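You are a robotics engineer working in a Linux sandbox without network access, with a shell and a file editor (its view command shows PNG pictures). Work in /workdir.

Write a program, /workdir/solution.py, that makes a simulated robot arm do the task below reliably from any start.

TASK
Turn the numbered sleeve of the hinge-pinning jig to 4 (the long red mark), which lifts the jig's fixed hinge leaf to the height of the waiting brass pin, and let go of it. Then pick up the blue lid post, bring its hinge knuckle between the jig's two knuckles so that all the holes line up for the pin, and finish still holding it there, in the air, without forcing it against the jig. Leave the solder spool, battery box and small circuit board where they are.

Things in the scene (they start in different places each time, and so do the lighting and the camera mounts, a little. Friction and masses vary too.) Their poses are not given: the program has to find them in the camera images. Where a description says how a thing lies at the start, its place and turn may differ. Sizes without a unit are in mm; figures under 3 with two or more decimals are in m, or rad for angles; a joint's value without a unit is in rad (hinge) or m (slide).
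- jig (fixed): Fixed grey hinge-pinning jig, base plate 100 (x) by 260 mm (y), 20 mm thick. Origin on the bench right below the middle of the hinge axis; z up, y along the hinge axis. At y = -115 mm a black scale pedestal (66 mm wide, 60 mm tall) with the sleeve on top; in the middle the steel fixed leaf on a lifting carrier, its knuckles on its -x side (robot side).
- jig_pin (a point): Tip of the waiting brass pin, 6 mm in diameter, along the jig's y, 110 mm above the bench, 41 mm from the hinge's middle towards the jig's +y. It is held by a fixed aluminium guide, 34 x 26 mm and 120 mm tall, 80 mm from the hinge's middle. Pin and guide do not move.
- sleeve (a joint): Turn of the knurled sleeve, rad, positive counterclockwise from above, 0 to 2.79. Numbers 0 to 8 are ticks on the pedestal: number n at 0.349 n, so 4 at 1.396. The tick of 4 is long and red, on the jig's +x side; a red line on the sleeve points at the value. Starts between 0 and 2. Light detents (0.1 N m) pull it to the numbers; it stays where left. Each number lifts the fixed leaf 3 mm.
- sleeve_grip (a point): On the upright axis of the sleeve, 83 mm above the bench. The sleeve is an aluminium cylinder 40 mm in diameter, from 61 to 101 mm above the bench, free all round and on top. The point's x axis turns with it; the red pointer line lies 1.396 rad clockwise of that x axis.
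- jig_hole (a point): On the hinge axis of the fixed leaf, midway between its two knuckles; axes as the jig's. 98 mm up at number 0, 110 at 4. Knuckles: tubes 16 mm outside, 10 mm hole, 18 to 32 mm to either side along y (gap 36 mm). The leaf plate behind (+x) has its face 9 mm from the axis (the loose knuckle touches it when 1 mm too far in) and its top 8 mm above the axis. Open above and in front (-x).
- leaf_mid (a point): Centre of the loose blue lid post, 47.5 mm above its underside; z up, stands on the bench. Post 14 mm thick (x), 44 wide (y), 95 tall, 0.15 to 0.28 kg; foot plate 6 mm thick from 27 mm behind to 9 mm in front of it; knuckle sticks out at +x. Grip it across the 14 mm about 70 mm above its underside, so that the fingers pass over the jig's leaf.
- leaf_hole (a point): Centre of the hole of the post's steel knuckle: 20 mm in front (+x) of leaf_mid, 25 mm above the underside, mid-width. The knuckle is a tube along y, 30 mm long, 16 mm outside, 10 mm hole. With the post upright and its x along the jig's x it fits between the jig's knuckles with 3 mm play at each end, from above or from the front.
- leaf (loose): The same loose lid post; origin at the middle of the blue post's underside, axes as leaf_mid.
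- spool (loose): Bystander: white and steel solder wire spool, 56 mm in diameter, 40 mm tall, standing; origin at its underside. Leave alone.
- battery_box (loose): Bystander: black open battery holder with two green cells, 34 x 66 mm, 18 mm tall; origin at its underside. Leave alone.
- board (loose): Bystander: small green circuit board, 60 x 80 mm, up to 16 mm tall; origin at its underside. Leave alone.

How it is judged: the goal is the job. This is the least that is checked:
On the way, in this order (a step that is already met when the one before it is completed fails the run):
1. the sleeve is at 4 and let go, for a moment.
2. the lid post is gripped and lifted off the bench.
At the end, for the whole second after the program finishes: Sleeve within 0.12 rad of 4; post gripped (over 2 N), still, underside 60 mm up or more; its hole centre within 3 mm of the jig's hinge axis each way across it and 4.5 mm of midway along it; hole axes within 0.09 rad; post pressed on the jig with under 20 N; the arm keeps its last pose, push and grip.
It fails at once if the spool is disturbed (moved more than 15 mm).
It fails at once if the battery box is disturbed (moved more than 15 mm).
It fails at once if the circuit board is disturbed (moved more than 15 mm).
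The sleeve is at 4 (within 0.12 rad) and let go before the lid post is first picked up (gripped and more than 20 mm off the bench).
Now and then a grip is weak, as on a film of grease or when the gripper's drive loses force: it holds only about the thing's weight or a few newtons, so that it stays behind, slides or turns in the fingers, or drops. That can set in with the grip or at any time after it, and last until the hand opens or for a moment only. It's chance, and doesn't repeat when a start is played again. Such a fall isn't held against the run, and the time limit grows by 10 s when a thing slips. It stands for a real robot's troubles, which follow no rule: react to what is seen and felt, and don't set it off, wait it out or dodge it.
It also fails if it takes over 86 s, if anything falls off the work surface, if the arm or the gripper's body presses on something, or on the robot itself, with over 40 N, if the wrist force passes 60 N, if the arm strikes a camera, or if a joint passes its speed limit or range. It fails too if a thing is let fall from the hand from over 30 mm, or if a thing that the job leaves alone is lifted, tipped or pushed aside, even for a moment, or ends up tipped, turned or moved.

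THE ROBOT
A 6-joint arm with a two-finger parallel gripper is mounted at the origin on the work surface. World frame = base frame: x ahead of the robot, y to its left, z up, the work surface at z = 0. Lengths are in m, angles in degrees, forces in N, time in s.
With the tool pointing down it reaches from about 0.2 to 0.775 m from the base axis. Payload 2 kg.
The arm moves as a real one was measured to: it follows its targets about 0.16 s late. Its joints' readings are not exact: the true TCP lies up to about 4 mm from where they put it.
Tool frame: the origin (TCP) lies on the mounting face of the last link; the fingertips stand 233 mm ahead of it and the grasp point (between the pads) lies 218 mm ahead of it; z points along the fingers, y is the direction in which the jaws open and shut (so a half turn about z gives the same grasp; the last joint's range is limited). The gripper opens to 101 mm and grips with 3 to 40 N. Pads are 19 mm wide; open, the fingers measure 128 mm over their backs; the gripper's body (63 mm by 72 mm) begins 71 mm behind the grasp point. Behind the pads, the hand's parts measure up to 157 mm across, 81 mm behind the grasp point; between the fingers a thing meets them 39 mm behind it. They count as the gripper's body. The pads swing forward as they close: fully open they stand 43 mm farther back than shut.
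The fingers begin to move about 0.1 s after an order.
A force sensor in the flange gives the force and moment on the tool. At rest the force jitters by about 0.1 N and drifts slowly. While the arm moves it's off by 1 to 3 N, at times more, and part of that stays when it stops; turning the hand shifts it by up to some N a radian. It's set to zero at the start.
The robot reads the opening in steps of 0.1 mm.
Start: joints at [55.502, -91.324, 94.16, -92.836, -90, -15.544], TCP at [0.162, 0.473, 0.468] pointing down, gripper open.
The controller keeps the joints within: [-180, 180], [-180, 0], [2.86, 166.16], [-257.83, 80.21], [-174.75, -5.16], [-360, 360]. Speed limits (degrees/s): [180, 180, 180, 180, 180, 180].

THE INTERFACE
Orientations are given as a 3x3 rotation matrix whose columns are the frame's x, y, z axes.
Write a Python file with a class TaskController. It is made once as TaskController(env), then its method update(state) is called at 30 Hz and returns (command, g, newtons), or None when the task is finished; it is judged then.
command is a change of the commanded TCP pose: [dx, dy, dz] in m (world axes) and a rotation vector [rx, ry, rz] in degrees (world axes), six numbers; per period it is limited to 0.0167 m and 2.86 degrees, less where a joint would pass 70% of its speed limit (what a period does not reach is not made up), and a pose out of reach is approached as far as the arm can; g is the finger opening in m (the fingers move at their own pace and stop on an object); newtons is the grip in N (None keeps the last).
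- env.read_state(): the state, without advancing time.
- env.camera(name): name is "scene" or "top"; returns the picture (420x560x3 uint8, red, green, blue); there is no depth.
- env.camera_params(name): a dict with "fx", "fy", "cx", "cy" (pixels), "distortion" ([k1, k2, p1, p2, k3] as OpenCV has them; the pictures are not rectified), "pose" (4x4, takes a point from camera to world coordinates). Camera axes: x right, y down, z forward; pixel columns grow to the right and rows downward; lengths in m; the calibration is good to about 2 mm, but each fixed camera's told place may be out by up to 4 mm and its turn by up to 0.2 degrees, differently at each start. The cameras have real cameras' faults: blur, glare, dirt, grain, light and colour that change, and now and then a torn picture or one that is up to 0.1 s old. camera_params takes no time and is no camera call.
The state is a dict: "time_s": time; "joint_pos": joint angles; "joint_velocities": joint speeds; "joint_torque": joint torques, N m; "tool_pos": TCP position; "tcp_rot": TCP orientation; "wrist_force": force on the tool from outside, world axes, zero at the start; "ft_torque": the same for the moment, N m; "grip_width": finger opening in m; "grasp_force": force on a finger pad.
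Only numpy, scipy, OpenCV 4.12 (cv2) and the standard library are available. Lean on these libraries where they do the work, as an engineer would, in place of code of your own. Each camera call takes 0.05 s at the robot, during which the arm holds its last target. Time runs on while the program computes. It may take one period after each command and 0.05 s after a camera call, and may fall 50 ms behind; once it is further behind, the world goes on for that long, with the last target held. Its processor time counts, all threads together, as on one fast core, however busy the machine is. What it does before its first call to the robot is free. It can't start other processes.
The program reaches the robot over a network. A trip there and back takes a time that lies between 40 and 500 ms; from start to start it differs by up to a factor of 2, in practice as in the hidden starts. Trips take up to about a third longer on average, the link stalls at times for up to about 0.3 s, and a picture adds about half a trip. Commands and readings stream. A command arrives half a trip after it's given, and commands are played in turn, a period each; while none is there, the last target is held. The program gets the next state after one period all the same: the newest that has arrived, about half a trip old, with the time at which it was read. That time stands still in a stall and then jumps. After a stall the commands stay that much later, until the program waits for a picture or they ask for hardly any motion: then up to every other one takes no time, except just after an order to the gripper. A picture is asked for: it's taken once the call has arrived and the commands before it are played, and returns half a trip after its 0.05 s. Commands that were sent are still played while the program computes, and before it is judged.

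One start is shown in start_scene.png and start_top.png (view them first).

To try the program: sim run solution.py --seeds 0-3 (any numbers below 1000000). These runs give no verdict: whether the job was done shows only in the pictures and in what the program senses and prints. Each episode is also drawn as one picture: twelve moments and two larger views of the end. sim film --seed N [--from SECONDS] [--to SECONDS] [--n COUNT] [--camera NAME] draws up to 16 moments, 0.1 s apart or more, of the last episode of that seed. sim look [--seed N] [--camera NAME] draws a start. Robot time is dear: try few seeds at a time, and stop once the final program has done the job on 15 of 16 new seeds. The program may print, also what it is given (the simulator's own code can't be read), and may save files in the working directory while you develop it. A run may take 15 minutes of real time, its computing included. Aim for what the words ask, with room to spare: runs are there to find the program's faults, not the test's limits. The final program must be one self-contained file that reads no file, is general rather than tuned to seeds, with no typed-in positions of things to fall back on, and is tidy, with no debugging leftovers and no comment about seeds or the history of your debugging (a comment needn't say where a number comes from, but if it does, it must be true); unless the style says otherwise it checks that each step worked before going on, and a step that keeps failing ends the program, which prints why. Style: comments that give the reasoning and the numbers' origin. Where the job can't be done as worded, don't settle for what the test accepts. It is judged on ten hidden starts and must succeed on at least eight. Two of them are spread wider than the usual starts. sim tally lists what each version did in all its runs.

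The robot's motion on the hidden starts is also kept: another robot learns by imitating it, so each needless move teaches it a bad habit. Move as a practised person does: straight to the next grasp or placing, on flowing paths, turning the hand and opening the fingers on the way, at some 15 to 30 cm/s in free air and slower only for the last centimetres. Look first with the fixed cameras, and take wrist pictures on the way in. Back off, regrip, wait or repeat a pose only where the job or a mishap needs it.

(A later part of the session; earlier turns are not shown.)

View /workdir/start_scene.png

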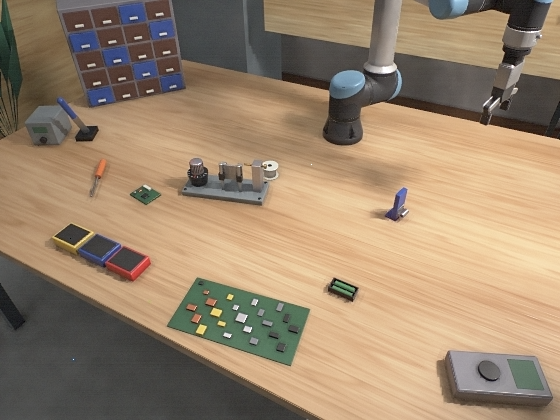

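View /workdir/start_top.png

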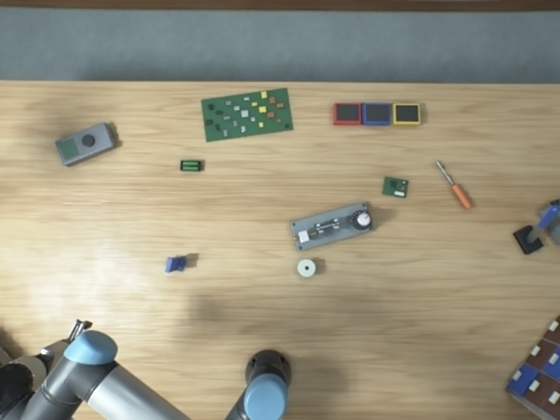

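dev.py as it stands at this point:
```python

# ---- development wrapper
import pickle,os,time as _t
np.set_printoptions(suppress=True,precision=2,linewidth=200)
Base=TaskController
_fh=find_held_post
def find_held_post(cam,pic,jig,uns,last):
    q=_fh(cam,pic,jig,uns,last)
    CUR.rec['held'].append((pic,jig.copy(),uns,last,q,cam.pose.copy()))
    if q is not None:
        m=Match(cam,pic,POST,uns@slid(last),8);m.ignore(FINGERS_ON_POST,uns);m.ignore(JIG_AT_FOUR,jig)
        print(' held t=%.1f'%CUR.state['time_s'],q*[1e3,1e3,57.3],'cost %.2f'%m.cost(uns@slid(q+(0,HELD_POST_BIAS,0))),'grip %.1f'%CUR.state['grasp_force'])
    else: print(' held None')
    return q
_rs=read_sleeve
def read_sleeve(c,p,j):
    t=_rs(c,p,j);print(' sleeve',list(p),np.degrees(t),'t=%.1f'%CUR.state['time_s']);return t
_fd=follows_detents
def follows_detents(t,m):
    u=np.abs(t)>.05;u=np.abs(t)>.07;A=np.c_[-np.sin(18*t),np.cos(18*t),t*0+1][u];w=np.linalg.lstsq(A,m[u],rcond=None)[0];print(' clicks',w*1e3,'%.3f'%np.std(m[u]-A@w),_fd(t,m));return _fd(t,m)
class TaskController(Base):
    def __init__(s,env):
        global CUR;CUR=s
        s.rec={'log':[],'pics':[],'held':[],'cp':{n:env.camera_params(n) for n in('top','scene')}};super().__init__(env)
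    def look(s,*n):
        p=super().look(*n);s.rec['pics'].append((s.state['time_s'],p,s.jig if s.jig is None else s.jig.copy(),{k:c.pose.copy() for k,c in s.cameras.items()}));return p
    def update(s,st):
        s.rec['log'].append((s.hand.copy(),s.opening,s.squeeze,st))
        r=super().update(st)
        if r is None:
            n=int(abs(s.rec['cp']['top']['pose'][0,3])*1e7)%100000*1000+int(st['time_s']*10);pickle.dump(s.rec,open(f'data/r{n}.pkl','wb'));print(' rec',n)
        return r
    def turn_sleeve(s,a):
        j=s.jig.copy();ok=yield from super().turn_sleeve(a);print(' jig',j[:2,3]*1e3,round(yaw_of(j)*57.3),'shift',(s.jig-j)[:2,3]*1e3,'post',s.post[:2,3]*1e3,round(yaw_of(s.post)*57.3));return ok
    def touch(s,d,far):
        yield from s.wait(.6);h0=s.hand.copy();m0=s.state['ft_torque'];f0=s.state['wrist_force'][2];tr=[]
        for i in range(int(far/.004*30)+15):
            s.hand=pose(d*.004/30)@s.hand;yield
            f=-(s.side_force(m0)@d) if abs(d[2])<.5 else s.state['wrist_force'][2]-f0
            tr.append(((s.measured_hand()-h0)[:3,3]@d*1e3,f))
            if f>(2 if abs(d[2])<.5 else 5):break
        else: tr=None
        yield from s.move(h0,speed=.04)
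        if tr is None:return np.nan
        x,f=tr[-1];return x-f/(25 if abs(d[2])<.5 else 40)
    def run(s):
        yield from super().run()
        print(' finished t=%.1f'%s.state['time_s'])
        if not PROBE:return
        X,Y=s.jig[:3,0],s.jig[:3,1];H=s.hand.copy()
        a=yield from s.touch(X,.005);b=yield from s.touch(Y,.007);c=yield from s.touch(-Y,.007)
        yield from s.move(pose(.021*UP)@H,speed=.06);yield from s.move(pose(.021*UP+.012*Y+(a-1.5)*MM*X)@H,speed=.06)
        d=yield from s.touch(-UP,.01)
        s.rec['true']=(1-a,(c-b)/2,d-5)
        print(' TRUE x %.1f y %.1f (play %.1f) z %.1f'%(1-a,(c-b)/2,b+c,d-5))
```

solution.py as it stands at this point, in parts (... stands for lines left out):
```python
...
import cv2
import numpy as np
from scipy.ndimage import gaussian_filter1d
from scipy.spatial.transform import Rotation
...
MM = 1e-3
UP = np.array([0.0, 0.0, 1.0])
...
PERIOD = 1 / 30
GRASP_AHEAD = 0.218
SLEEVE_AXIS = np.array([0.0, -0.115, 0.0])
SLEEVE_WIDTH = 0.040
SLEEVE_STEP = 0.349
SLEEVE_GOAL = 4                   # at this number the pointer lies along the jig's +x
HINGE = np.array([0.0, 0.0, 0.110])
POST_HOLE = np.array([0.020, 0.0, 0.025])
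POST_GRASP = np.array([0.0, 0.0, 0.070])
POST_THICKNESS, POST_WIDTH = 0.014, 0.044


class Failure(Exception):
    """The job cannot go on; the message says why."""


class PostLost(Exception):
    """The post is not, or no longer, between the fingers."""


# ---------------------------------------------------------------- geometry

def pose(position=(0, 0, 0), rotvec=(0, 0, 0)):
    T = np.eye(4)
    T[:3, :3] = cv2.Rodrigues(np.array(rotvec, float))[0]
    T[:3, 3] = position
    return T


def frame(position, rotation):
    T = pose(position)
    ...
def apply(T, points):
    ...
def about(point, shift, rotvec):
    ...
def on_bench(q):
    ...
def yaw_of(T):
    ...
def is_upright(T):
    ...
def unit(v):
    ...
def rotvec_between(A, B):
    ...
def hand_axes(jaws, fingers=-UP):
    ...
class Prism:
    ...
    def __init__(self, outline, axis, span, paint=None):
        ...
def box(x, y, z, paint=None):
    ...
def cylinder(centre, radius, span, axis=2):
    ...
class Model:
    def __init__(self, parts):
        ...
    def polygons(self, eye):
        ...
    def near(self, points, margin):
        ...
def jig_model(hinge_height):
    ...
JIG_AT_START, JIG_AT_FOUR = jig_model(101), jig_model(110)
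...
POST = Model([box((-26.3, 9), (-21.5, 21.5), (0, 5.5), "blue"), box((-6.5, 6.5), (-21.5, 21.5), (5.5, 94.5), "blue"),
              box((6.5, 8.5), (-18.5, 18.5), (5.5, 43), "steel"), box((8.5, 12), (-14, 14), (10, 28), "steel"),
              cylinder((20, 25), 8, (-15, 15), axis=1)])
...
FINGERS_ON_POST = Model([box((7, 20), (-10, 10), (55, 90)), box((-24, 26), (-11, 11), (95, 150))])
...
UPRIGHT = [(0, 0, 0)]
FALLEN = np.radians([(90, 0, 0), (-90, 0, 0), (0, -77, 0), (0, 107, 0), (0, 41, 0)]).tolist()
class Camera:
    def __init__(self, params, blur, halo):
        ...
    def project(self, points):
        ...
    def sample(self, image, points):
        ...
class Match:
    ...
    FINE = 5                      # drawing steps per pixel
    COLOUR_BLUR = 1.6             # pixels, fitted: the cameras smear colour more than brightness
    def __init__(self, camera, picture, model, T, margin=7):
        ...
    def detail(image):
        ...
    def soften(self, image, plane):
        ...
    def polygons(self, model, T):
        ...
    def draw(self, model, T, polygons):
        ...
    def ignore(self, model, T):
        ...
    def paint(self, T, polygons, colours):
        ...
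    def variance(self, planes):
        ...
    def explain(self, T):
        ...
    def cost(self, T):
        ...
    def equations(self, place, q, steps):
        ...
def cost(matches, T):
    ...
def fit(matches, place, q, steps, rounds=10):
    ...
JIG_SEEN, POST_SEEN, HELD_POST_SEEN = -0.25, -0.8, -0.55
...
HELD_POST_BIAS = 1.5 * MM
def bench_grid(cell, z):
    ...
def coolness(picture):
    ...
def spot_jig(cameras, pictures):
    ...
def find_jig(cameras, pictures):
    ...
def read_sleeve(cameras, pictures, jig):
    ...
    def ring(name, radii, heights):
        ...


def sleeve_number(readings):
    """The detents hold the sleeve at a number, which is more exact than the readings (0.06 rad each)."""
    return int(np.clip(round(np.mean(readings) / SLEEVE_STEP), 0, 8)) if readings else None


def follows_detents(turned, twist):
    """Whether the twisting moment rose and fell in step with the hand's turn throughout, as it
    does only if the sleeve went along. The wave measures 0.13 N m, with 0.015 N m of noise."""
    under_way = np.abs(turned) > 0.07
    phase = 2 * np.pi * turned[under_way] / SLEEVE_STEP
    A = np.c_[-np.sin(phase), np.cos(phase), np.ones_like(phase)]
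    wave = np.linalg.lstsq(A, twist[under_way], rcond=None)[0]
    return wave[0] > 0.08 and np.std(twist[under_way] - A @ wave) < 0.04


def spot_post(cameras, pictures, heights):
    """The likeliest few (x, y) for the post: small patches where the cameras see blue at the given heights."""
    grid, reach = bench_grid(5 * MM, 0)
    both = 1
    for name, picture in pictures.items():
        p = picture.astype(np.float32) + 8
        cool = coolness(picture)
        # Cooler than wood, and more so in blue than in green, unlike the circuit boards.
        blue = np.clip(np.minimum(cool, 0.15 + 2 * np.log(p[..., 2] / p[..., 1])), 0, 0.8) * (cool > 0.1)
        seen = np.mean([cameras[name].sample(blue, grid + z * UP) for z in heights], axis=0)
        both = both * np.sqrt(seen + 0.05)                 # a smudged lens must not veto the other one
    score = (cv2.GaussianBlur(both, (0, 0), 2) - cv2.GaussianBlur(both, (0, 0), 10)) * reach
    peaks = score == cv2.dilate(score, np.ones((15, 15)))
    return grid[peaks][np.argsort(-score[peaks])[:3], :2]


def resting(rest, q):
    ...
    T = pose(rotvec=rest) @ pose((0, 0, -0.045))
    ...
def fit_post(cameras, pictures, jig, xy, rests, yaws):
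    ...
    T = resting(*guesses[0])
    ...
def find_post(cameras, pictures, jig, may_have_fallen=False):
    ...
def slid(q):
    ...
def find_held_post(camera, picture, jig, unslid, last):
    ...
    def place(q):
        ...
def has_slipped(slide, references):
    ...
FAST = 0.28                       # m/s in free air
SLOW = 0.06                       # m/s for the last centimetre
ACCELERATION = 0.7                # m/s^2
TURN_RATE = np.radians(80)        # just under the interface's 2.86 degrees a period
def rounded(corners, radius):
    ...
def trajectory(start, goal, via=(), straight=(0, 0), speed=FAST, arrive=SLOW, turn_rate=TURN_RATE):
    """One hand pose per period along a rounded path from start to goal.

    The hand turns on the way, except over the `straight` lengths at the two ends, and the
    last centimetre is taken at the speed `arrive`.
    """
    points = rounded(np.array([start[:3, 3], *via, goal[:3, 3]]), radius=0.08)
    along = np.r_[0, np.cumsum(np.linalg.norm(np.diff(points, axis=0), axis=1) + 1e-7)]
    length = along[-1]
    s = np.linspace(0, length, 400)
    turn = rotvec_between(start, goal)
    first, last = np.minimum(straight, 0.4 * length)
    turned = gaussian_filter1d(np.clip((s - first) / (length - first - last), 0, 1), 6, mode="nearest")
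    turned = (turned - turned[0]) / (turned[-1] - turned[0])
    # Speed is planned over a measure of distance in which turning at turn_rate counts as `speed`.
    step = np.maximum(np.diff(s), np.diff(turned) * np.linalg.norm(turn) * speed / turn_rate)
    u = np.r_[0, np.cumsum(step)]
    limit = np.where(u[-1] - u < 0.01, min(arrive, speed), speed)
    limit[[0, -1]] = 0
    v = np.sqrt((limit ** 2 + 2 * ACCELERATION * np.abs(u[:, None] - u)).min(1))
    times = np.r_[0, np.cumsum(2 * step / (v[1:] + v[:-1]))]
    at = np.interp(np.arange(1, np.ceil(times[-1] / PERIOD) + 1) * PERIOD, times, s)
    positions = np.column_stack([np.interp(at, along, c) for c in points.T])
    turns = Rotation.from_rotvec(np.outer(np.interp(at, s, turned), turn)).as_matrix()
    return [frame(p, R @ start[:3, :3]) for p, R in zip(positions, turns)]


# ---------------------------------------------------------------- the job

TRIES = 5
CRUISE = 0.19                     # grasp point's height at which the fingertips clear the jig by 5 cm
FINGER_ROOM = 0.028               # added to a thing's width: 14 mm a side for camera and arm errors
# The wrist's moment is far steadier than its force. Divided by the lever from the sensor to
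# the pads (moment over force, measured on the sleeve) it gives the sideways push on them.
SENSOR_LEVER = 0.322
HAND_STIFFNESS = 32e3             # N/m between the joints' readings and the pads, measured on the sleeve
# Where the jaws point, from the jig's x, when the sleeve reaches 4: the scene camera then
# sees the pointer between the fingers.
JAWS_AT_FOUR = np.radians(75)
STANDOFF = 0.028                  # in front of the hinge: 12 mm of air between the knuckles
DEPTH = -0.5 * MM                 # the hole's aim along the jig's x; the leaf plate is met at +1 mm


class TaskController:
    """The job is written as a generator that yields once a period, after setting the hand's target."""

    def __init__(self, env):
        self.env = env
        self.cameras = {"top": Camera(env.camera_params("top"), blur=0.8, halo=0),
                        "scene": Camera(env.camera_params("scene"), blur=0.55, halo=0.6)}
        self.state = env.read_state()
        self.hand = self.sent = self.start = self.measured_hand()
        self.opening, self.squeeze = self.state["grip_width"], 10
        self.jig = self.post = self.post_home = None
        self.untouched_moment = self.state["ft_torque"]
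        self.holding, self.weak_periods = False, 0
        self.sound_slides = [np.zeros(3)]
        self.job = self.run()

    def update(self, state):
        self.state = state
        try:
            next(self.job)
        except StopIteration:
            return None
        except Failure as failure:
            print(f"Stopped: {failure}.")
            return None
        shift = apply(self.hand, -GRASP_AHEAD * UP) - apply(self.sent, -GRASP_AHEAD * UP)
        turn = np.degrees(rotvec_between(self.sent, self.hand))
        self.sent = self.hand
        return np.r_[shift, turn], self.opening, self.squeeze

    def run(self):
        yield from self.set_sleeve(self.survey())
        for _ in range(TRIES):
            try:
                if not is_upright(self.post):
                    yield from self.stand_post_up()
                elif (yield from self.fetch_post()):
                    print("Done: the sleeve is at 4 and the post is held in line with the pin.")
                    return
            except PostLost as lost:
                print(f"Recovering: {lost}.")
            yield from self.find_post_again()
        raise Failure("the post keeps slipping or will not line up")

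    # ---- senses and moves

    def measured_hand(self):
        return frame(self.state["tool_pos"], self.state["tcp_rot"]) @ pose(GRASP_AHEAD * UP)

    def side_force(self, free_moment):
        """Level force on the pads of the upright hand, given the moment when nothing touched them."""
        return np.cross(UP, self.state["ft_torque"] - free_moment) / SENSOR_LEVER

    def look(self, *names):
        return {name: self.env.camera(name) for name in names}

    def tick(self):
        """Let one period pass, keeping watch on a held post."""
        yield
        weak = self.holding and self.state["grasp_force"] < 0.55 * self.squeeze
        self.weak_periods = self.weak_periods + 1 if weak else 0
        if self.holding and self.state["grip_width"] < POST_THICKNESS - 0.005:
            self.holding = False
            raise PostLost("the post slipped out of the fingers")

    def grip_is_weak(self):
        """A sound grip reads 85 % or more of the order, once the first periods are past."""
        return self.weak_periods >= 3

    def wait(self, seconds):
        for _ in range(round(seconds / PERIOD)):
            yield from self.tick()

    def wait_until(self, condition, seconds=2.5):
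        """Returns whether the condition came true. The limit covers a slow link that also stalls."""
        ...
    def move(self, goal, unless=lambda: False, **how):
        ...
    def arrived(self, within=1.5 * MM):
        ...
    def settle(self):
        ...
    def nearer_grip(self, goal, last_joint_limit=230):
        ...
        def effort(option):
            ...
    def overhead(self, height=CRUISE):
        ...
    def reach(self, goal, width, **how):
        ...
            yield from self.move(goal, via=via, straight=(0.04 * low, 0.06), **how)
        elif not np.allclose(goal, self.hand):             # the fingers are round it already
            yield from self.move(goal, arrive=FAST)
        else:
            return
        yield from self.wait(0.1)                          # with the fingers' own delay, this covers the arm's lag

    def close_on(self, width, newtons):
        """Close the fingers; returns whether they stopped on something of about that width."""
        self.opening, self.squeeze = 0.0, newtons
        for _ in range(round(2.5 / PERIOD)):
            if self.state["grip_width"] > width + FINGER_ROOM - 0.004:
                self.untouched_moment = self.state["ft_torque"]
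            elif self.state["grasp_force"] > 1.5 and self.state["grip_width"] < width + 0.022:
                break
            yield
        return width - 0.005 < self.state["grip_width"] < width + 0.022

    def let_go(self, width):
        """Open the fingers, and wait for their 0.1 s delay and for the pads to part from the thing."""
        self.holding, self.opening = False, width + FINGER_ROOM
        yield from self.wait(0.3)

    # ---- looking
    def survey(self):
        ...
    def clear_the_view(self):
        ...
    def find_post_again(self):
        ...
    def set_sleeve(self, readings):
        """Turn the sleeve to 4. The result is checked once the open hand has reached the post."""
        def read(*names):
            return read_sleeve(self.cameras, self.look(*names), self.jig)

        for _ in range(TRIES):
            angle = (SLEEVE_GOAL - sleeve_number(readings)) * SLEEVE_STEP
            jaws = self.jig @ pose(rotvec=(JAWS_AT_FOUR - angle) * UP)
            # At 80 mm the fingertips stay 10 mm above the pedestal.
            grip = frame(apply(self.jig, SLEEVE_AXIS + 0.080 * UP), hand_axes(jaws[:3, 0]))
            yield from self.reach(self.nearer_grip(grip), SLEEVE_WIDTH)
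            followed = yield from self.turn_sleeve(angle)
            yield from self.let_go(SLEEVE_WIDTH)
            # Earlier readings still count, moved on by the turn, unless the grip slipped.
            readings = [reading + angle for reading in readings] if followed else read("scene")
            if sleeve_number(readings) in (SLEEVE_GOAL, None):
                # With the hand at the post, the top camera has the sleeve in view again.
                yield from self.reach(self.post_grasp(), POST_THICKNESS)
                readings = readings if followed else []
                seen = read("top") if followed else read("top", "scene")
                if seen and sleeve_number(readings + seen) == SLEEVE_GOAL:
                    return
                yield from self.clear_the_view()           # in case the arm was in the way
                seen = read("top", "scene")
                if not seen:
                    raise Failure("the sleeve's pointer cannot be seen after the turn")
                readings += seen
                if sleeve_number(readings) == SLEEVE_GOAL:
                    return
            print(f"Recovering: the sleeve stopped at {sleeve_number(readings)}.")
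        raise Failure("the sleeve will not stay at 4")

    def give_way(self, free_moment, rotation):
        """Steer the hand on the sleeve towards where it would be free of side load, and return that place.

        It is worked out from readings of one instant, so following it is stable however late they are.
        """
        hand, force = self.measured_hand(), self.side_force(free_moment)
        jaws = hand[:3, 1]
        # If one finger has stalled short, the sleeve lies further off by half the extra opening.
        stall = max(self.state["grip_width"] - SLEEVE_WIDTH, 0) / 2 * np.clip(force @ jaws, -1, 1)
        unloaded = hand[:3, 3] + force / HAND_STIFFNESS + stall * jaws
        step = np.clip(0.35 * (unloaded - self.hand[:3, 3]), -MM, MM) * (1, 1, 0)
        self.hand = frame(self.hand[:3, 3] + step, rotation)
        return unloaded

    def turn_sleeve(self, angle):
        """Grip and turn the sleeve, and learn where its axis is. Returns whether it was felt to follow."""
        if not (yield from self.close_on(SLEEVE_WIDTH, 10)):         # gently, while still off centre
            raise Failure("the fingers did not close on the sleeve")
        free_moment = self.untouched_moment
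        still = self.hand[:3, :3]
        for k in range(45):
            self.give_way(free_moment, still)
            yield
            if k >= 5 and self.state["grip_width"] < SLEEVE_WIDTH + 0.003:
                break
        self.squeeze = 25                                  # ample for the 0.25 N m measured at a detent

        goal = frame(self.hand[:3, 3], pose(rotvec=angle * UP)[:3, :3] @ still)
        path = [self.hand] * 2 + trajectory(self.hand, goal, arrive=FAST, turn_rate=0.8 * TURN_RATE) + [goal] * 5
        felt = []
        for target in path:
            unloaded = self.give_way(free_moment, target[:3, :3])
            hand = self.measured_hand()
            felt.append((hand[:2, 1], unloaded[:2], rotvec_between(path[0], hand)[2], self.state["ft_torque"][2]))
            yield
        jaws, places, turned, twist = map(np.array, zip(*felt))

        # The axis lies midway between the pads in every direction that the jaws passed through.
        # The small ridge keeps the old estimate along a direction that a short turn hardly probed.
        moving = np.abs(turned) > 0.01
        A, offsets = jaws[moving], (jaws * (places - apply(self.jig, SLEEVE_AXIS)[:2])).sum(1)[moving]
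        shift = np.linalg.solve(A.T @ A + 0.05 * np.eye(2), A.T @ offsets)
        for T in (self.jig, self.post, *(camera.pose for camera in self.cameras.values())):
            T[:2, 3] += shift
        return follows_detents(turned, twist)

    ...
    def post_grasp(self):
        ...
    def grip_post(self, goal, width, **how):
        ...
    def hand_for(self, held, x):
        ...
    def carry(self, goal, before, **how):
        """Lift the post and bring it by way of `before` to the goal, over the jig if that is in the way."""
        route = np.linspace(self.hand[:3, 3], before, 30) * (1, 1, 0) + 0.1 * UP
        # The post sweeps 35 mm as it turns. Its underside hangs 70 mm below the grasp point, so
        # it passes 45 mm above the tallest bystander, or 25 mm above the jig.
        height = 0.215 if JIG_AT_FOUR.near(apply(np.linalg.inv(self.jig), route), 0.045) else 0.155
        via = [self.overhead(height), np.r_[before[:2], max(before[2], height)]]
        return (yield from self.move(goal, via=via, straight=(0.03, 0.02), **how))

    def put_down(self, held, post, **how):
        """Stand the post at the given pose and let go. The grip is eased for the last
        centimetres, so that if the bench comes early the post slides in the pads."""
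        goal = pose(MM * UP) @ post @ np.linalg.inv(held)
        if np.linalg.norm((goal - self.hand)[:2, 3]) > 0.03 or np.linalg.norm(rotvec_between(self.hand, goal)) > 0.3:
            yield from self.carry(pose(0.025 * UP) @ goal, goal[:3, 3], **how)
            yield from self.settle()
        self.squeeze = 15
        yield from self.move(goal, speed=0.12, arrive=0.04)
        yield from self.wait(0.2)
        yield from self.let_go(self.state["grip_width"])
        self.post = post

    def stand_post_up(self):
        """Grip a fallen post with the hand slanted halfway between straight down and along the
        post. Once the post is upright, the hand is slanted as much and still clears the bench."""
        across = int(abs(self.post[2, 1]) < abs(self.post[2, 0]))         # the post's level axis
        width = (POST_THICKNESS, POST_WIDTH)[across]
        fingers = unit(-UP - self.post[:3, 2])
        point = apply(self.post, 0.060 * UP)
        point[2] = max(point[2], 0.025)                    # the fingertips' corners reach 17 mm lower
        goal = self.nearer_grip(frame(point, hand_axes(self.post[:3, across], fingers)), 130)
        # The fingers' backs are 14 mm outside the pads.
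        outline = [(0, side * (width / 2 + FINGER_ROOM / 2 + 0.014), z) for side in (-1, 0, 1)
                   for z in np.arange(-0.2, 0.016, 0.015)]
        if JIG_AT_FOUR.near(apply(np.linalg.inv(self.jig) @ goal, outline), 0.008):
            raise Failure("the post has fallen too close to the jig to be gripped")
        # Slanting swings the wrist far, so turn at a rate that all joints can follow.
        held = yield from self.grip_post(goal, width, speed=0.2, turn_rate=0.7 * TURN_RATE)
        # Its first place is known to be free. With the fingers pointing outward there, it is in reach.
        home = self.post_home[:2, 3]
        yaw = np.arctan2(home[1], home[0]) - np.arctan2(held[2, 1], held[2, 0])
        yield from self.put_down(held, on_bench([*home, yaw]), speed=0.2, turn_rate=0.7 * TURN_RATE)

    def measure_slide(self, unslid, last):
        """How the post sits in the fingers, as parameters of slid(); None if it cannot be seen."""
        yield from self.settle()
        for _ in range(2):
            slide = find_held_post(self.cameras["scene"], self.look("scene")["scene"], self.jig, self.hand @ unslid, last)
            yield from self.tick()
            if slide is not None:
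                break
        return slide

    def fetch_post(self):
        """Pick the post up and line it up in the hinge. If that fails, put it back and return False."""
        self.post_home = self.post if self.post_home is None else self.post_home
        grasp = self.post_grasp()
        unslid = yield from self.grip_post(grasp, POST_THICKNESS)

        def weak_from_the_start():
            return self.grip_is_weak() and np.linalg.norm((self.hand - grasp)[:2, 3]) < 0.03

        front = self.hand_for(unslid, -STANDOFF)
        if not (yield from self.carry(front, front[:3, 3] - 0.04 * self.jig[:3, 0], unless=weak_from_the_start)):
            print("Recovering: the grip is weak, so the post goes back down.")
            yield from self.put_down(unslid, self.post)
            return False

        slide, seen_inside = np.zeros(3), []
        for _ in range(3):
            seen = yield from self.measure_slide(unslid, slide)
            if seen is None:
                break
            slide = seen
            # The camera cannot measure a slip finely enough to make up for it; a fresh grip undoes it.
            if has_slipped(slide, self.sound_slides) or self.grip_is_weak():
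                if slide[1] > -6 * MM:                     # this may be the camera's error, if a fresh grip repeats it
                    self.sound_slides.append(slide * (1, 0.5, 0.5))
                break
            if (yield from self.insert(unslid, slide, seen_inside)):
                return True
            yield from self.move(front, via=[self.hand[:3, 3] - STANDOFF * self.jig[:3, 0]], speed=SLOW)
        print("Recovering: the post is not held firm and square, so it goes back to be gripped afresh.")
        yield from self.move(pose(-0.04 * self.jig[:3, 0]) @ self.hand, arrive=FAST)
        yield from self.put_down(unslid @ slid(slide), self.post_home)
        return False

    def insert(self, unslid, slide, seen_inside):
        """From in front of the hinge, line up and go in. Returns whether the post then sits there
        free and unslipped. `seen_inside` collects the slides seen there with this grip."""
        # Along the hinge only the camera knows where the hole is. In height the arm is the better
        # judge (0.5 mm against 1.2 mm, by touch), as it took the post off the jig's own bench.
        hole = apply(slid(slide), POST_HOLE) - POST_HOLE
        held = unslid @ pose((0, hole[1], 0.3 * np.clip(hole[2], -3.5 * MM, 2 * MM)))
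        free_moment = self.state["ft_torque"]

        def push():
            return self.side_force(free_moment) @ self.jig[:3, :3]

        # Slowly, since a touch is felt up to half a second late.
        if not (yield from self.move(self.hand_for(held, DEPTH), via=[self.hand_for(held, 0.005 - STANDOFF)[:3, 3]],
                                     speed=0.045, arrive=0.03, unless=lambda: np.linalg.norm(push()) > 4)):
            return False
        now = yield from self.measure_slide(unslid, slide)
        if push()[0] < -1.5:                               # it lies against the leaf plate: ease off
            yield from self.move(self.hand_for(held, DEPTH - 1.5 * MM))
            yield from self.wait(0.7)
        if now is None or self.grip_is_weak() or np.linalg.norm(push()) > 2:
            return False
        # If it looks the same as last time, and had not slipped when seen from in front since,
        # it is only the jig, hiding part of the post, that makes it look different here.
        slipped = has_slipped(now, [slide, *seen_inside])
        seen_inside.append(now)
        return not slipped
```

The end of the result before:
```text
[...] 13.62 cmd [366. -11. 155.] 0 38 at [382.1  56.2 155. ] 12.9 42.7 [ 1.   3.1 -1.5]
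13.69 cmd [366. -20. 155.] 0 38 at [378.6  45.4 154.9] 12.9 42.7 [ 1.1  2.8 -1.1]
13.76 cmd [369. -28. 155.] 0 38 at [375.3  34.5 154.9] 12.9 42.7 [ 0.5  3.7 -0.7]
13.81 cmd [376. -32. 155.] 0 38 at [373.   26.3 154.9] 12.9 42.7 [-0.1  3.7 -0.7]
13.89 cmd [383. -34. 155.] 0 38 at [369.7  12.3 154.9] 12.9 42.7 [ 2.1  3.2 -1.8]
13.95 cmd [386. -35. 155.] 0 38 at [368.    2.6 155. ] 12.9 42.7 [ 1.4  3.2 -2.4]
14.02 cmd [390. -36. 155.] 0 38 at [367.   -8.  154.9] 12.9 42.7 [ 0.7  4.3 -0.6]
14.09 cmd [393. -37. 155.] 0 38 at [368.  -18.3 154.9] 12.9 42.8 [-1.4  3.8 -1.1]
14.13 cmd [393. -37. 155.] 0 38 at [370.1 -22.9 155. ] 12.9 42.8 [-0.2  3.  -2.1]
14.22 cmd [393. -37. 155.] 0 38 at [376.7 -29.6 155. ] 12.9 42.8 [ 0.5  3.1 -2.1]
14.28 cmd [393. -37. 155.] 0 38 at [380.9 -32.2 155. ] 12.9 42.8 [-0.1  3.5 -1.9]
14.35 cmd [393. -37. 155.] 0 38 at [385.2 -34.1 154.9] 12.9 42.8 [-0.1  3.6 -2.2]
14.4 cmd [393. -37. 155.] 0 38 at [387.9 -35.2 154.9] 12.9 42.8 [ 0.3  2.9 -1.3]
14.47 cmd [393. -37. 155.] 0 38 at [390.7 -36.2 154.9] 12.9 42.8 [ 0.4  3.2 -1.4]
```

```bash
cd /workdir; python3 - <<'E'
s=open('solution.py').read()
def rep(a,b):
    global s
    assert s.count(a)==1,a
    s=s.replace(a,b)
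def between(a,b,new):
    global s
    i=s.index(a);j=s.index(b,i) if b else len(s)
    s=s[:i]+new+s[j:]
rep('''    """The post is not, or no longer, between the fingers."""
''','''    """The post is not, or no longer, between the fingers."""


class BadGrip(Exception):
    """The post is still between the fingers, but must be put down and gripped afresh."""
''')
between('def follows_detents','def spot_post','''def detent_offset(turned, twist):
    """How far past a number the sleeve was when gripped, from the wave that its detents put on
    the twisting moment (0.13 N m, with 0.015 N m of noise). None if the wave did not keep in
    step with the hand's turn, which means that the sleeve slipped."""
    under_way = np.abs(turned) > 0.07
    phase = 2 * np.pi * turned[under_way] / SLEEVE_STEP
    A = np.c_[-np.sin(phase), -np.cos(phase), np.ones_like(phase)]
    wave = np.linalg.lstsq(A, twist[under_way], rcond=None)[0]
    if np.hypot(*wave[:2]) < 0.08 or np.std(twist[under_way] - A @ wave) > 0.03:
        return None
    return np.arctan2(wave[1], wave[0]) / (2 * np.pi) * SLEEVE_STEP


''')
rep('''"""The detents hold the sleeve at a number, which is more exact than the readings (0.06 rad each)."""''','''"""The number nearest to the readings, each of which is good to about 0.06 rad."""''')
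between('    def run(self):','    # ---- senses','''    def run(self):
        yield from self.set_sleeve(self.survey())
        for attempt in range(TRIES):
            try:
                if not is_upright(self.post):
                    yield from self.stand_post_up()
                elif (yield from self.fetch_post()):
                    print("Done: the sleeve is at 4 and the post is held in line with the pin.")
                    return
                elif attempt == 0:
                    continue                               # it stands between the open fingers: just grip again
            except PostLost as lost:
                print(f"Recovering: {lost}.")
            yield from self.find_post_again()
        raise Failure("the post keeps slipping or will not line up")

''')
rep("        self.holding, self.weak_periods = False, 0\n","        self.holding = False\n        self.gripped_at = self.firm_force = None\n")
between('    def tick(self):','    def wait(self','''    def tick(self):
        """Let one period pass, keeping watch on a held post."""
        yield
        if self.holding and self.state["grip_width"] < POST_THICKNESS - 0.005:
            self.holding, self.gripped_at = False, None
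            raise PostLost("the post slipped out of the fingers")
        if self.gripped_at is not None and self.state["time_s"] > self.gripped_at + 0.08:
            # Once built up, a sound grip reads over 80 % of the order and stays within 1 N.
            force = self.state["grasp_force"]
            self.firm_force = self.firm_force or force
            if force < 0.65 * self.squeeze or abs(force - self.firm_force) > 2.5:
                raise BadGrip("the grip gave way")

''')
between('    def close_on','    def let_go','''    def close_on(self, width, newtons, slack=0.004):
        """Close the fingers; returns whether they stopped on a thing of that width, or up to `slack` more."""
        self.opening, self.squeeze = 0.0, newtons
        for _ in range(round(2.5 / PERIOD)):
            opening = self.state["grip_width"]
            if opening > width + FINGER_ROOM - 0.004:
                self.untouched_moment = self.state["ft_torque"]
            elif opening < width - 0.005 or opening < width + slack and self.state["grasp_force"] > 1.5:
                return opening > width - 0.005
            yield
        return False

''')
between('            angle = (SLEEVE_GOAL - sleeve_number','    def give_way','''            jaws = self.jig @ pose(rotvec=(JAWS_AT_FOUR - (SLEEVE_GOAL - sleeve_number(readings)) * SLEEVE_STEP) * UP)
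            # At 80 mm the fingertips stay 10 mm above the pedestal.
            grip = frame(apply(self.jig, SLEEVE_AXIS + 0.080 * UP), hand_axes(jaws[:3, 0]))
            yield from self.reach(self.nearer_grip(grip), SLEEVE_WIDTH)
            readings = yield from self.turn_sleeve(readings)
            yield from self.let_go(SLEEVE_WIDTH)
            glimpse = readings or read("scene")            # after a slip, see where it stayed
            if sleeve_number(glimpse) not in (SLEEVE_GOAL, None):
                readings = glimpse
            else:
                # With the hand at the post, the top camera has the sleeve in view again.
                yield from self.reach(self.post_grasp(), POST_THICKNESS)
                if sleeve_number(read("top")) == SLEEVE_GOAL:
                    return
                yield from self.clear_the_view()           # in case the arm was in the way
                seen = read("top", "scene")
                if not seen:
                    raise Failure("the sleeve's pointer cannot be seen after the turn")
                # Readings are pooled, except for old ones that the new one plainly contradicts.
                readings = seen + [reading for reading in readings if abs(reading - seen[0]) < 0.25]
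                if sleeve_number(readings) == SLEEVE_GOAL:
                    return
            print(f"Recovering: the sleeve stopped at {sleeve_number(readings)}.")
        raise Failure("the sleeve will not stay at 4")

''')
between('    def turn_sleeve','        # The axis lies midway','''    def twist(self, angle, free_moment):
        """Turn the hand on the sleeve. Returns what was felt each period: the jaws' direction,
        the unloaded place, the turn so far and the twisting moment."""
        start = self.hand
        goal = frame(start[:3, 3], pose(rotvec=angle * UP)[:3, :3] @ start[:3, :3])
        felt = []
        # The last few periods let the arm catch up before the fingers open.
        for target in [start] * 2 + trajectory(start, goal, arrive=FAST, turn_rate=0.8 * TURN_RATE) + [goal] * 5:
            unloaded = self.give_way(free_moment, target[:3, :3])
            hand = self.measured_hand()
            felt.append((hand[:2, 1], unloaded[:2], rotvec_between(start, hand)[2], self.state["ft_torque"][2]))
            yield
        # On a slow link too little of a short turn has been heard of by now to show the detents.
        for _ in range(30):
            hand = self.measured_hand()
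            felt.append((hand[:2, 1], self.give_way(free_moment, goal[:3, :3])[:2],
                         rotvec_between(start, hand)[2], self.state["ft_torque"][2]))
            if abs(felt[-1][2]) > min(0.5, 0.9 * abs(angle)):
                break
            yield
        return map(np.array, zip(*felt))

    def turn_sleeve(self, readings):
        """Grip the sleeve, turn it to 4 and learn where its axis is. Returns the readings moved
        on by the turn, or none if the sleeve slipped."""
        # Gently, as the hand may be up to 11 mm off centre.
        if not (yield from self.close_on(SLEEVE_WIDTH, 10, slack=0.022)):
            raise Failure("the fingers did not close on the sleeve")
        free_moment = self.untouched_moment
        for k in range(45):
            self.give_way(free_moment, self.hand[:3, :3])
            yield
            if k >= 5 and self.state["grip_width"] < SLEEVE_WIDTH + 0.003:
                break
        self.squeeze = 25                                  # ample for the 0.25 N m measured at a detent
        angle = (SLEEVE_GOAL - sleeve_number(readings)) * SLEEVE_STEP
        jaws, places, turned, moments = yield from self.twist(angle, free_moment)

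''')
between('        # The last few periods let the arm','        return map(np.array','''        path = [start] * 2 + trajectory(start, goal, arrive=FAST, turn_rate=0.8 * TURN_RATE)
        for k, target in enumerate(path + [goal] * 45):
            unloaded = self.give_way(free_moment, target[:3, :3])
            hand = self.measured_hand()
            turned = rotvec_between(start, hand)[2]
            felt.append((hand[:2, 1], unloaded[:2], turned, self.state["ft_torque"][2]))
            # Stay until the arm has caught up, and enough of the turn has come back over the link.
            if k >= len(path) + 5 and abs(turned) > min(0.55, 0.85 * abs(angle)):
                break
            yield
''')
rep('''        return follows_detents(turned, twist)
''','''
        offset = detent_offset(turned, moments)
        if offset is None:
            return []
        # Friction can hold the sleeve off its number. If it did, turn on into the detent of 4.
        rest = (SLEEVE_GOAL - sleeve_number([reading - offset for reading in readings])) * SLEEVE_STEP - offset - angle
        if abs(rest) > 0.06:
            yield from self.twist(rest, free_moment)
            angle += rest
        return [reading + angle for reading in readings]
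''')
between('    def put_down','    def stand_post_up','''    def put_down(self, goal, **how):
        """Take the hand to where the post stands on the bench, and let go. The post may have slid
        down by up to 35 mm, so the grip is eased before that: it still holds the post's weight,
        but lets the bench push the post back up between the pads."""
        self.gripped_at = None
        if np.linalg.norm((goal - self.hand)[:2, 3]) > 0.02 or np.linalg.norm(rotvec_between(self.hand, goal)) > 0.3:
            yield from self.carry(pose(0.04 * UP) @ goal, goal[:3, 3], arrive=0.15, **how)
        self.squeeze = 6
        yield from self.move(goal, speed=0.1, arrive=0.04)
        yield from self.settle()
        yield from self.let_go(self.state["grip_width"])

''')
between('''        yield from self.put_down(held, on_bench''','    def measure_slide','''        self.post = on_bench([*home, yaw])
        yield from self.put_down(self.post @ np.linalg.inv(held), speed=0.2, turn_rate=0.7 * TURN_RATE)

''')
between('    def fetch_post','    def insert','''    def fetch_post(self):
        """Pick the post up and line it up in the hinge. If the grip fails, put it back and return False."""
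        self.post_home = self.post if self.post_home is None else self.post_home
        grasp = self.post_grasp()
        unslid = yield from self.grip_post(grasp, POST_THICKNESS)
        self.gripped_at, self.firm_force = self.state["time_s"], None
        try:
            yield from self.line_up(unslid)
            return True
        except BadGrip as fault:
            # The camera cannot measure a slip finely enough to make up for it; a fresh grip undoes it.
            print(f"Recovering: {fault}, so the post goes back to be gripped afresh.")
        self.gripped_at = None
        x, y, _ = apply(np.linalg.inv(self.jig), self.hand[:3, 3])
        if -0.085 < x < 0 and abs(y) < 0.03:               # at the hinge: straight out first
            yield from self.move(pose(-(0.09 + x) * self.jig[:3, 0]) @ self.hand, arrive=FAST)
        yield from self.put_down(grasp)
        return False

    def line_up(self, unslid):
        """Carry the post to the front of the hinge, see how it sits in the fingers, and go in."""
        front = self.hand_for(unslid, -STANDOFF)
        yield from self.carry(front, front[:3, 3] - 0.04 * self.jig[:3, 0])
        slide, seen_inside = np.zeros(3), []
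        for _ in range(3):
            slide = yield from self.measure_slide(unslid, slide)
            if slide is None:
                raise BadGrip("the camera does not show the post in the fingers")
            if has_slipped(slide, self.sound_slides):
                if slide[1] > -6 * MM:                     # if a fresh grip looks the same, the camera is at fault
                    self.sound_slides.append(slide / 2)
                raise BadGrip("the post has moved in the fingers")
            if (yield from self.insert(unslid, slide, seen_inside)):
                return
            print("Recovering: the post does not sit right in the hinge.")
            yield from self.move(front, via=[self.hand[:3, 3] - 0.8 * STANDOFF * self.jig[:3, 0]], speed=SLOW)
        raise BadGrip("the knuckle will not go in")

''')
rep("now is None or self.grip_is_weak() or","now is None or")
rep('''        return (yield from self.move(goal, via=via, straight=(0.03, 0.02), **how))''','''        yield from self.move(goal, via=via, straight=(0.03, 0.02), **how)''')
open('solution.py','w').write(s)
s=open('dev.py').read()
between('_fd=','class TaskController(Base)','''_fd=detent_offset
def detent_offset(t,m):
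    o=_fd(t,m);u=np.abs(t)>.07;A=np.c_[-np.sin(18*t),np.cos(18*t),t*0+1][u];w=np.linalg.lstsq(A,m[u],rcond=None)[0];print(' clicks amp %.3f res %.3f'%(np.hypot(*w[:2]),np.std(m[u]-A@w)),o and round(o*57.3,1));return o
''')
rep("        if not PROBE:return\n","        if not PROBE:return\n        s.gripped_at=None\n")
rep("        r=super().update(st)\n","""        r=super().update(st)
        if r is not None and DROP and s.gripped_at is not None and not hasattr(s,'dropped') and st['time_s']>s.gripped_at+DROP[int(s.rec['cp']['top']['pose'][0,3]*1e5)%len(DROP)]:
            s.dropped=st['time_s'];print(' forced drop t=%.1f'%s.dropped,s.hand[:3,3])
        if r is not None and hasattr(s,'dropped') and st['time_s']<s.dropped+.45: r=(r[0],.022,r[2])
""")
rep("class TaskController(Base):",'''_fp=fit_post
def fit_post(c,p,j,xy,rests,y):
    k,T=_fp(c,p,j,xy,rests,y)
    if CUR.state['time_s']>5:print(' fit_post',list(p),len(rests),'%.2f'%k,T[:3,3]*1e3,'up',T[2,:3],'t=%.1f'%CUR.state['time_s'])
    return k,T
class TaskController(Base):''')
open('dev.py','w').write(s)
E
(cat solution.py dev.py; echo "PROBE=False;DROP=[.9,1.2,1.5]") > x.py; sim run x.py --seeds 16-19
```

```text
seed 16: ran (30.95 s, 10.78 s of it while the program computed)
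  peaks (forces smoothed over 0.04 s; joint_speed as a share of its limit): {'wrist_N': 13.21, 'joint_speed': 0.56}
  printed:
     sleeve ['top', 'scene'] [18.] t=0.0
     clicks amp 0.132 res 0.010 -0.6
     jig [603.31 -35.48] -5 shift [-1.53  2.5 ] post [392.45 380.87] -51
     sleeve ['top'] [79.] t=10.7
     forced drop t=12.9 [0.46 0.16 0.15]
    Recovering: the grip gave way, so the post goes back to be gripped afresh.
    Recovering: the post slipped out of the fingers.
     fit_post ['scene'] 1 -0.05 [386.3  370.58   0.  ] up [0. 0. 1.] t=14.8
     fit_post ['top', 'scene'] 1 -0.19 [485.21   8.43   0.  ] up [0. 0. 1.] t=18.2
     fit_post ['top', 'scene'] 5 -0.66 [468.36  68.89  21.5 ] up [0. 1. 0.] t=18.2
     fit_post ['top', 'scene'] 1 -0.20 [  -9.09 -762.11    0.  ] up [0. 0. 1.] t=18.2
     fit_post ['top', 'scene'] 5 -0.07 [644.61  75.73  34.09] up [-0.96  0.   -0.29] t=18.2
     fit_post ['top', 'scene'] 1 -0.06 [636.57  36.03   0.  ] up [0. 0. 1.] t=18.2
     fit_post ['top', 'scene'] 5 -0.10 [ 610.72 -171.86   25.63] up [0.97 0.   0.22] t=18.2
     fit_post ['top', 'scene'] 1 -0.19 [494.12  16.14   0.  ] up [0. 0. 1.] t=18.2
     fit_post ['top', 'scene'] 5 -0.65 [468.35  68.87  21.5 ] up [0. 1. 0.] t=18.2
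     fit_post ['top', 'scene'] 1 -0.21 [ -13.03 -766.88    0.  ] up [0. 0. 1.] t=18.2
     fit_post ['top', 'scene'] 5 -0.07 [647.16  75.03  34.09] up [-0.96  0.   -0.29] t=18.2
     fit_post ['top', 'scene'] 1 -0.10 [645.36  43.87   0.  ] up [0. 0. 1.] t=18.2
     fit_post ['top', 'scene'] 5 -0.06 [ 607.54 -131.87   34.09] up [-0.96  0.   -0.29] t=18.2
    Stopped: the post fell and is not to be seen lying flat on the bench within reach.
     rec 67201182
seed 17: ran (31.87 s, 10.41 s of it while the program computed)
  peaks (forces smoothed over 0.04 s; joint_speed as a share of its limit): {'wrist_N': 10.51, 'joint_speed': 0.6}
  printed:
     sleeve ['top', 'scene'] [8.] t=0.0
     clicks amp 0.131 res 0.013 8.9
     jig [ 665.47 -127.62] -5 shift [ 0.06 -1.36] post [442.49 195.71] -45
     sleeve ['top'] [75.] t=11.9
     forced drop t=13.8 [0.5  0.07 0.15]
    Recovering: the grip gave way, so the post goes back to be gripped afresh.
    Recovering: the post slipped out of the fingers.
     fit_post ['scene'] 1 -0.05 [454.47 194.86   0.  ] up [0. 0. 1.] t=15.7
     fit_post ['top', 'scene'] 1 -0.24 [507.15 -61.66   0.  ] up [0. 0. 1.] t=19.2
     fit_post ['top', 'scene'] 5 -0.44 [ 505.   -100.58   21.5 ] up [0. 1. 0.] t=19.2
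     fit_post ['top', 'scene'] 1 -0.22 [ -11.13 -768.75    0.  ] up [0. 0. 1.] t=19.2
     fit_post ['top', 'scene'] 5 -0.45 [504.55  24.87  21.5 ] up [ 0. -1.  0.] t=19.2
     fit_post ['top', 'scene'] 1 -0.14 [695.94 -65.23   0.  ] up [0. 0. 1.] t=19.2
     fit_post ['top', 'scene'] 5 -0.11 [ 642.41 -263.05   25.63] up [0.97 0.   0.22] t=19.2
     fit_post ['top', 'scene'] 1 -0.24 [507.02 -61.89   0.  ] up [0. 0. 1.] t=19.2
     fit_post ['top', 'scene'] 5 -0.41 [ 504.51 -102.19   21.5 ] up [0. 1. 0.] t=19.2
     fit_post ['top', 'scene'] 1 -0.22 [ -11.33 -769.72    0.  ] up [0. 0. 1.] t=19.2
     fit_post ['top', 'scene'] 5 -0.46 [504.06  24.2   21.5 ] up [ 0. -1.  0.] t=19.2
     fit_post ['top', 'scene'] 1 -0.15 [696.18 -65.27   0.  ] up [0. 0. 1.] t=19.2
     fit_post ['top', 'scene'] 5 -0.08 [733.18 -48.8   34.09] up [-0.96  0.   -0.29] t=19.2
    Stopped: the post fell and is not to be seen lying flat on the bench within reach.
     rec 35059191
seed 18: ran (30.2 s, 10.99 s of it while the program computed)
  peaks (forces smoothed over 0.04 s; joint_speed as a share of its limit): {'wrist_N': 18.56, 'joint_speed': 0.34}
  printed:
     sleeve ['top', 'scene'] [41.] t=0.0
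     clicks amp 0.131 res 0.010 1.2
     jig [575.83   2.77] -15 shift [-3.01 -0.76] post [398.57 262.45] 18
     sleeve ['top'] [76.] t=9.9
     forced drop t=12.3 [0.52 0.02 0.15]
    Recovering: the grip gave way, so the post goes back to be gripped afresh.
    Recovering: the post slipped out of the fingers.
     fit_post ['scene'] 1 -0.05 [401.89 265.81   0.  ] up [0. 0. 1.] t=14.1
     fit_post ['top', 'scene'] 1 -0.29 [416.81 -46.9    0.  ] up [0. 0. 1.] t=17.3
     fit_post ['top', 'scene'] 5 -0.24 [396.5 -70.    5.9] up [-0.66  0.    0.75] t=17.3
     fit_post ['top', 'scene'] 1 -0.45 [459.55   2.34   0.  ] up [0. 0. 1.] t=17.3
     fit_post ['top', 'scene'] 5 -0.36 [489.75  31.72  25.63] up [0.97 0.   0.22] t=17.3
     fit_post ['top', 'scene'] 1 -0.24 [ -10.44 -764.81    0.  ] up [0. 0. 1.] t=17.3
     fit_post ['top', 'scene'] 5 -0.08 [637.    99.97  34.09] up [-0.96  0.   -0.29] t=17.3
     fit_post ['top', 'scene'] 1 -0.30 [416.57 -46.75   0.  ] up [0. 0. 1.] t=17.3
     fit_post ['top', 'scene'] 5 -0.24 [396.69 -70.65   5.9 ] up [-0.66  0.    0.75] t=17.3
     fit_post ['top', 'scene'] 1 -0.44 [459.46   2.28   0.  ] up [0. 0. 1.] t=17.3
     fit_post ['top', 'scene'] 5 -0.35 [489.79  31.78  25.63] up [0.97 0.   0.22] t=17.3
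     fit_post ['top', 'scene'] 1 -0.23 [  -9.94 -763.62    0.  ] up [0. 0. 1.] t=17.3
     fit_post ['top', 'scene'] 5 -0.11 [575.12  91.41   5.9 ] up [-0.66  0.    0.75] t=17.3
    Stopped: the post fell and is not to be seen lying flat on the bench within reach.
     rec 44443172
seed 19: ran (76.66 s, 22.88 s of it while the program computed)
  peaks (forces smoothed over 0.04 s; joint_speed as a share of its limit): {'wrist_N': 18.46, 'joint_speed': 0.63}
  printed:
     sleeve ['top', 'scene'] [18.] t=0.0
     clicks amp 0.138 res 0.011 -0.8
     jig [585.93  32.4 ] -15 shift [-3.16 -0.42] post [491.58 417.53] -50
     sleeve ['top'] [80.] t=10.2
     forced drop t=12.5 [0.5  0.1  0.15]
    Recovering: the grip gave way, so the post goes back to be gripped afresh.
    Recovering: the post slipped out of the fingers.
     fit_post ['scene'] 1 -0.04 [484.34 406.23   0.  ] up [0. 0. 1.] t=14.5
     fit_post ['top', 'scene'] 1 -0.76 [528.68  45.18   0.  ] up [0. 0. 1.] t=17.5
     fit_post ['top', 'scene'] 5 -0.31 [580.41  21.25  25.63] up [0.97 0.   0.22] t=17.5
     fit_post ['top', 'scene'] 1 -0.23 [  -9.75 -766.75    0.  ] up [0. 0. 1.] t=17.5
     fit_post ['top', 'scene'] 5 -0.34 [329.1   22.37   5.9 ] up [-0.66  0.    0.75] t=17.5
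     fit_post ['top', 'scene'] 1 -0.47 [354.37  35.99   0.  ] up [0. 0. 1.] t=17.5
     fit_post ['top', 'scene'] 5 -0.12 [579.35 -74.83  25.63] up [0.97 0.   0.22] t=17.5
     fit_post ['top', 'scene'] 1 -0.89 [524.07  45.49   0.  ] up [0. 0. 1.] t=17.5
     fit_post ['top', 'scene'] 5 -0.31 [580.42  21.23  25.63] up [0.97 0.   0.22] t=17.5
    Recovering: the fingers did not close on the post.
     fit_post ['scene'] 1 -0.52 [517.65  49.38   0.  ] up [0. 0. 1.] t=30.2
     fit_post ['top', 'scene'] 1 -0.88 [524.35  45.56   0.  ] up [0. 0. 1.] t=33.5
     fit_post ['top', 'scene'] 5 -0.31 [580.53  21.43  25.63] up [0.97 0.   0.22] t=33.5
    Recovering: the fingers did not close on the post.
     fit_post ['scene'] 1 -0.51 [517.06  49.02   0.  ] up [0. 0. 1.] t=41.8
     fit_post ['top', 'scene'] 1 -0.89 [524.14  45.53   0.  ] up [0. 0. 1.] t=45.0
     fit_post ['top', 'scene'] 5 -0.31 [580.23  20.9   25.63] up [0.97 0.   0.22] t=45.0
    Recovering: the fingers did not close on the post.
     fit_post ['scene'] 1 -0.52 [517.16  48.92   0.  ] up [0. 0. 1.] t=52.7
     fit_post ['top', 'scene'] 1 -0.89 [524.1   45.55   0.  ] up [0. 0. 1.] t=55.9
     fit_post ['top', 'scene'] 5 -0.31 [580.72  21.15  25.63] up [0.97 0.   0.22] t=55.9
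    Recovering: the fingers did not close on the post.
     fit_post ['scene'] 1 -0.51 [516.64  48.6    0.  ] up [0. 0. 1.] t=63.4
     fit_post ['top', 'scene'] 1 -0.36 [552.17  60.53   0.  ] up [0. 0. 1.] t=66.5
     fit_post ['top', 'scene'] 5 -0.31 [580.55  21.35  25.63] up [0.97 0.   0.22] t=66.5
     fit_post ['top', 'scene'] 1 -0.24 [  -9.48 -766.72    0.  ] up [0. 0. 1.] t=66.5
     fit_post ['top', 'scene'] 5 -0.35 [329.28  22.03   5.9 ] up [-0.66  0.    0.75] t=66.5
     fit_post ['top', 'scene'] 1 -0.48 [352.92  36.15   0.  ] up [0. 0. 1.] t=66.5
     fit_post ['top', 'scene'] 5 -0.08 [592.08 121.96  25.63] up [0.97 0.   0.22] t=66.5
     fit_post ['top', 'scene'] 1 -0.90 [523.88  45.42   0.  ] up [0. 0. 1.] t=66.5
     fit_post ['top', 'scene'] 5 -0.31 [580.45  21.23  25.63] up [0.97 0.   0.22] t=66.5
    Stopped: the post keeps slipping or will not line up.
     rec 69207664
seed 16 drawn, picture: /workdir/pics/film_65_16.png
seed 17 drawn, picture: /workdir/pics/film_65_17.png
seed 18 drawn, picture: /workdir/pics/film_65_18.png
seed 19 drawn, picture: /workdir/pics/film_65_19.png
4 run
```

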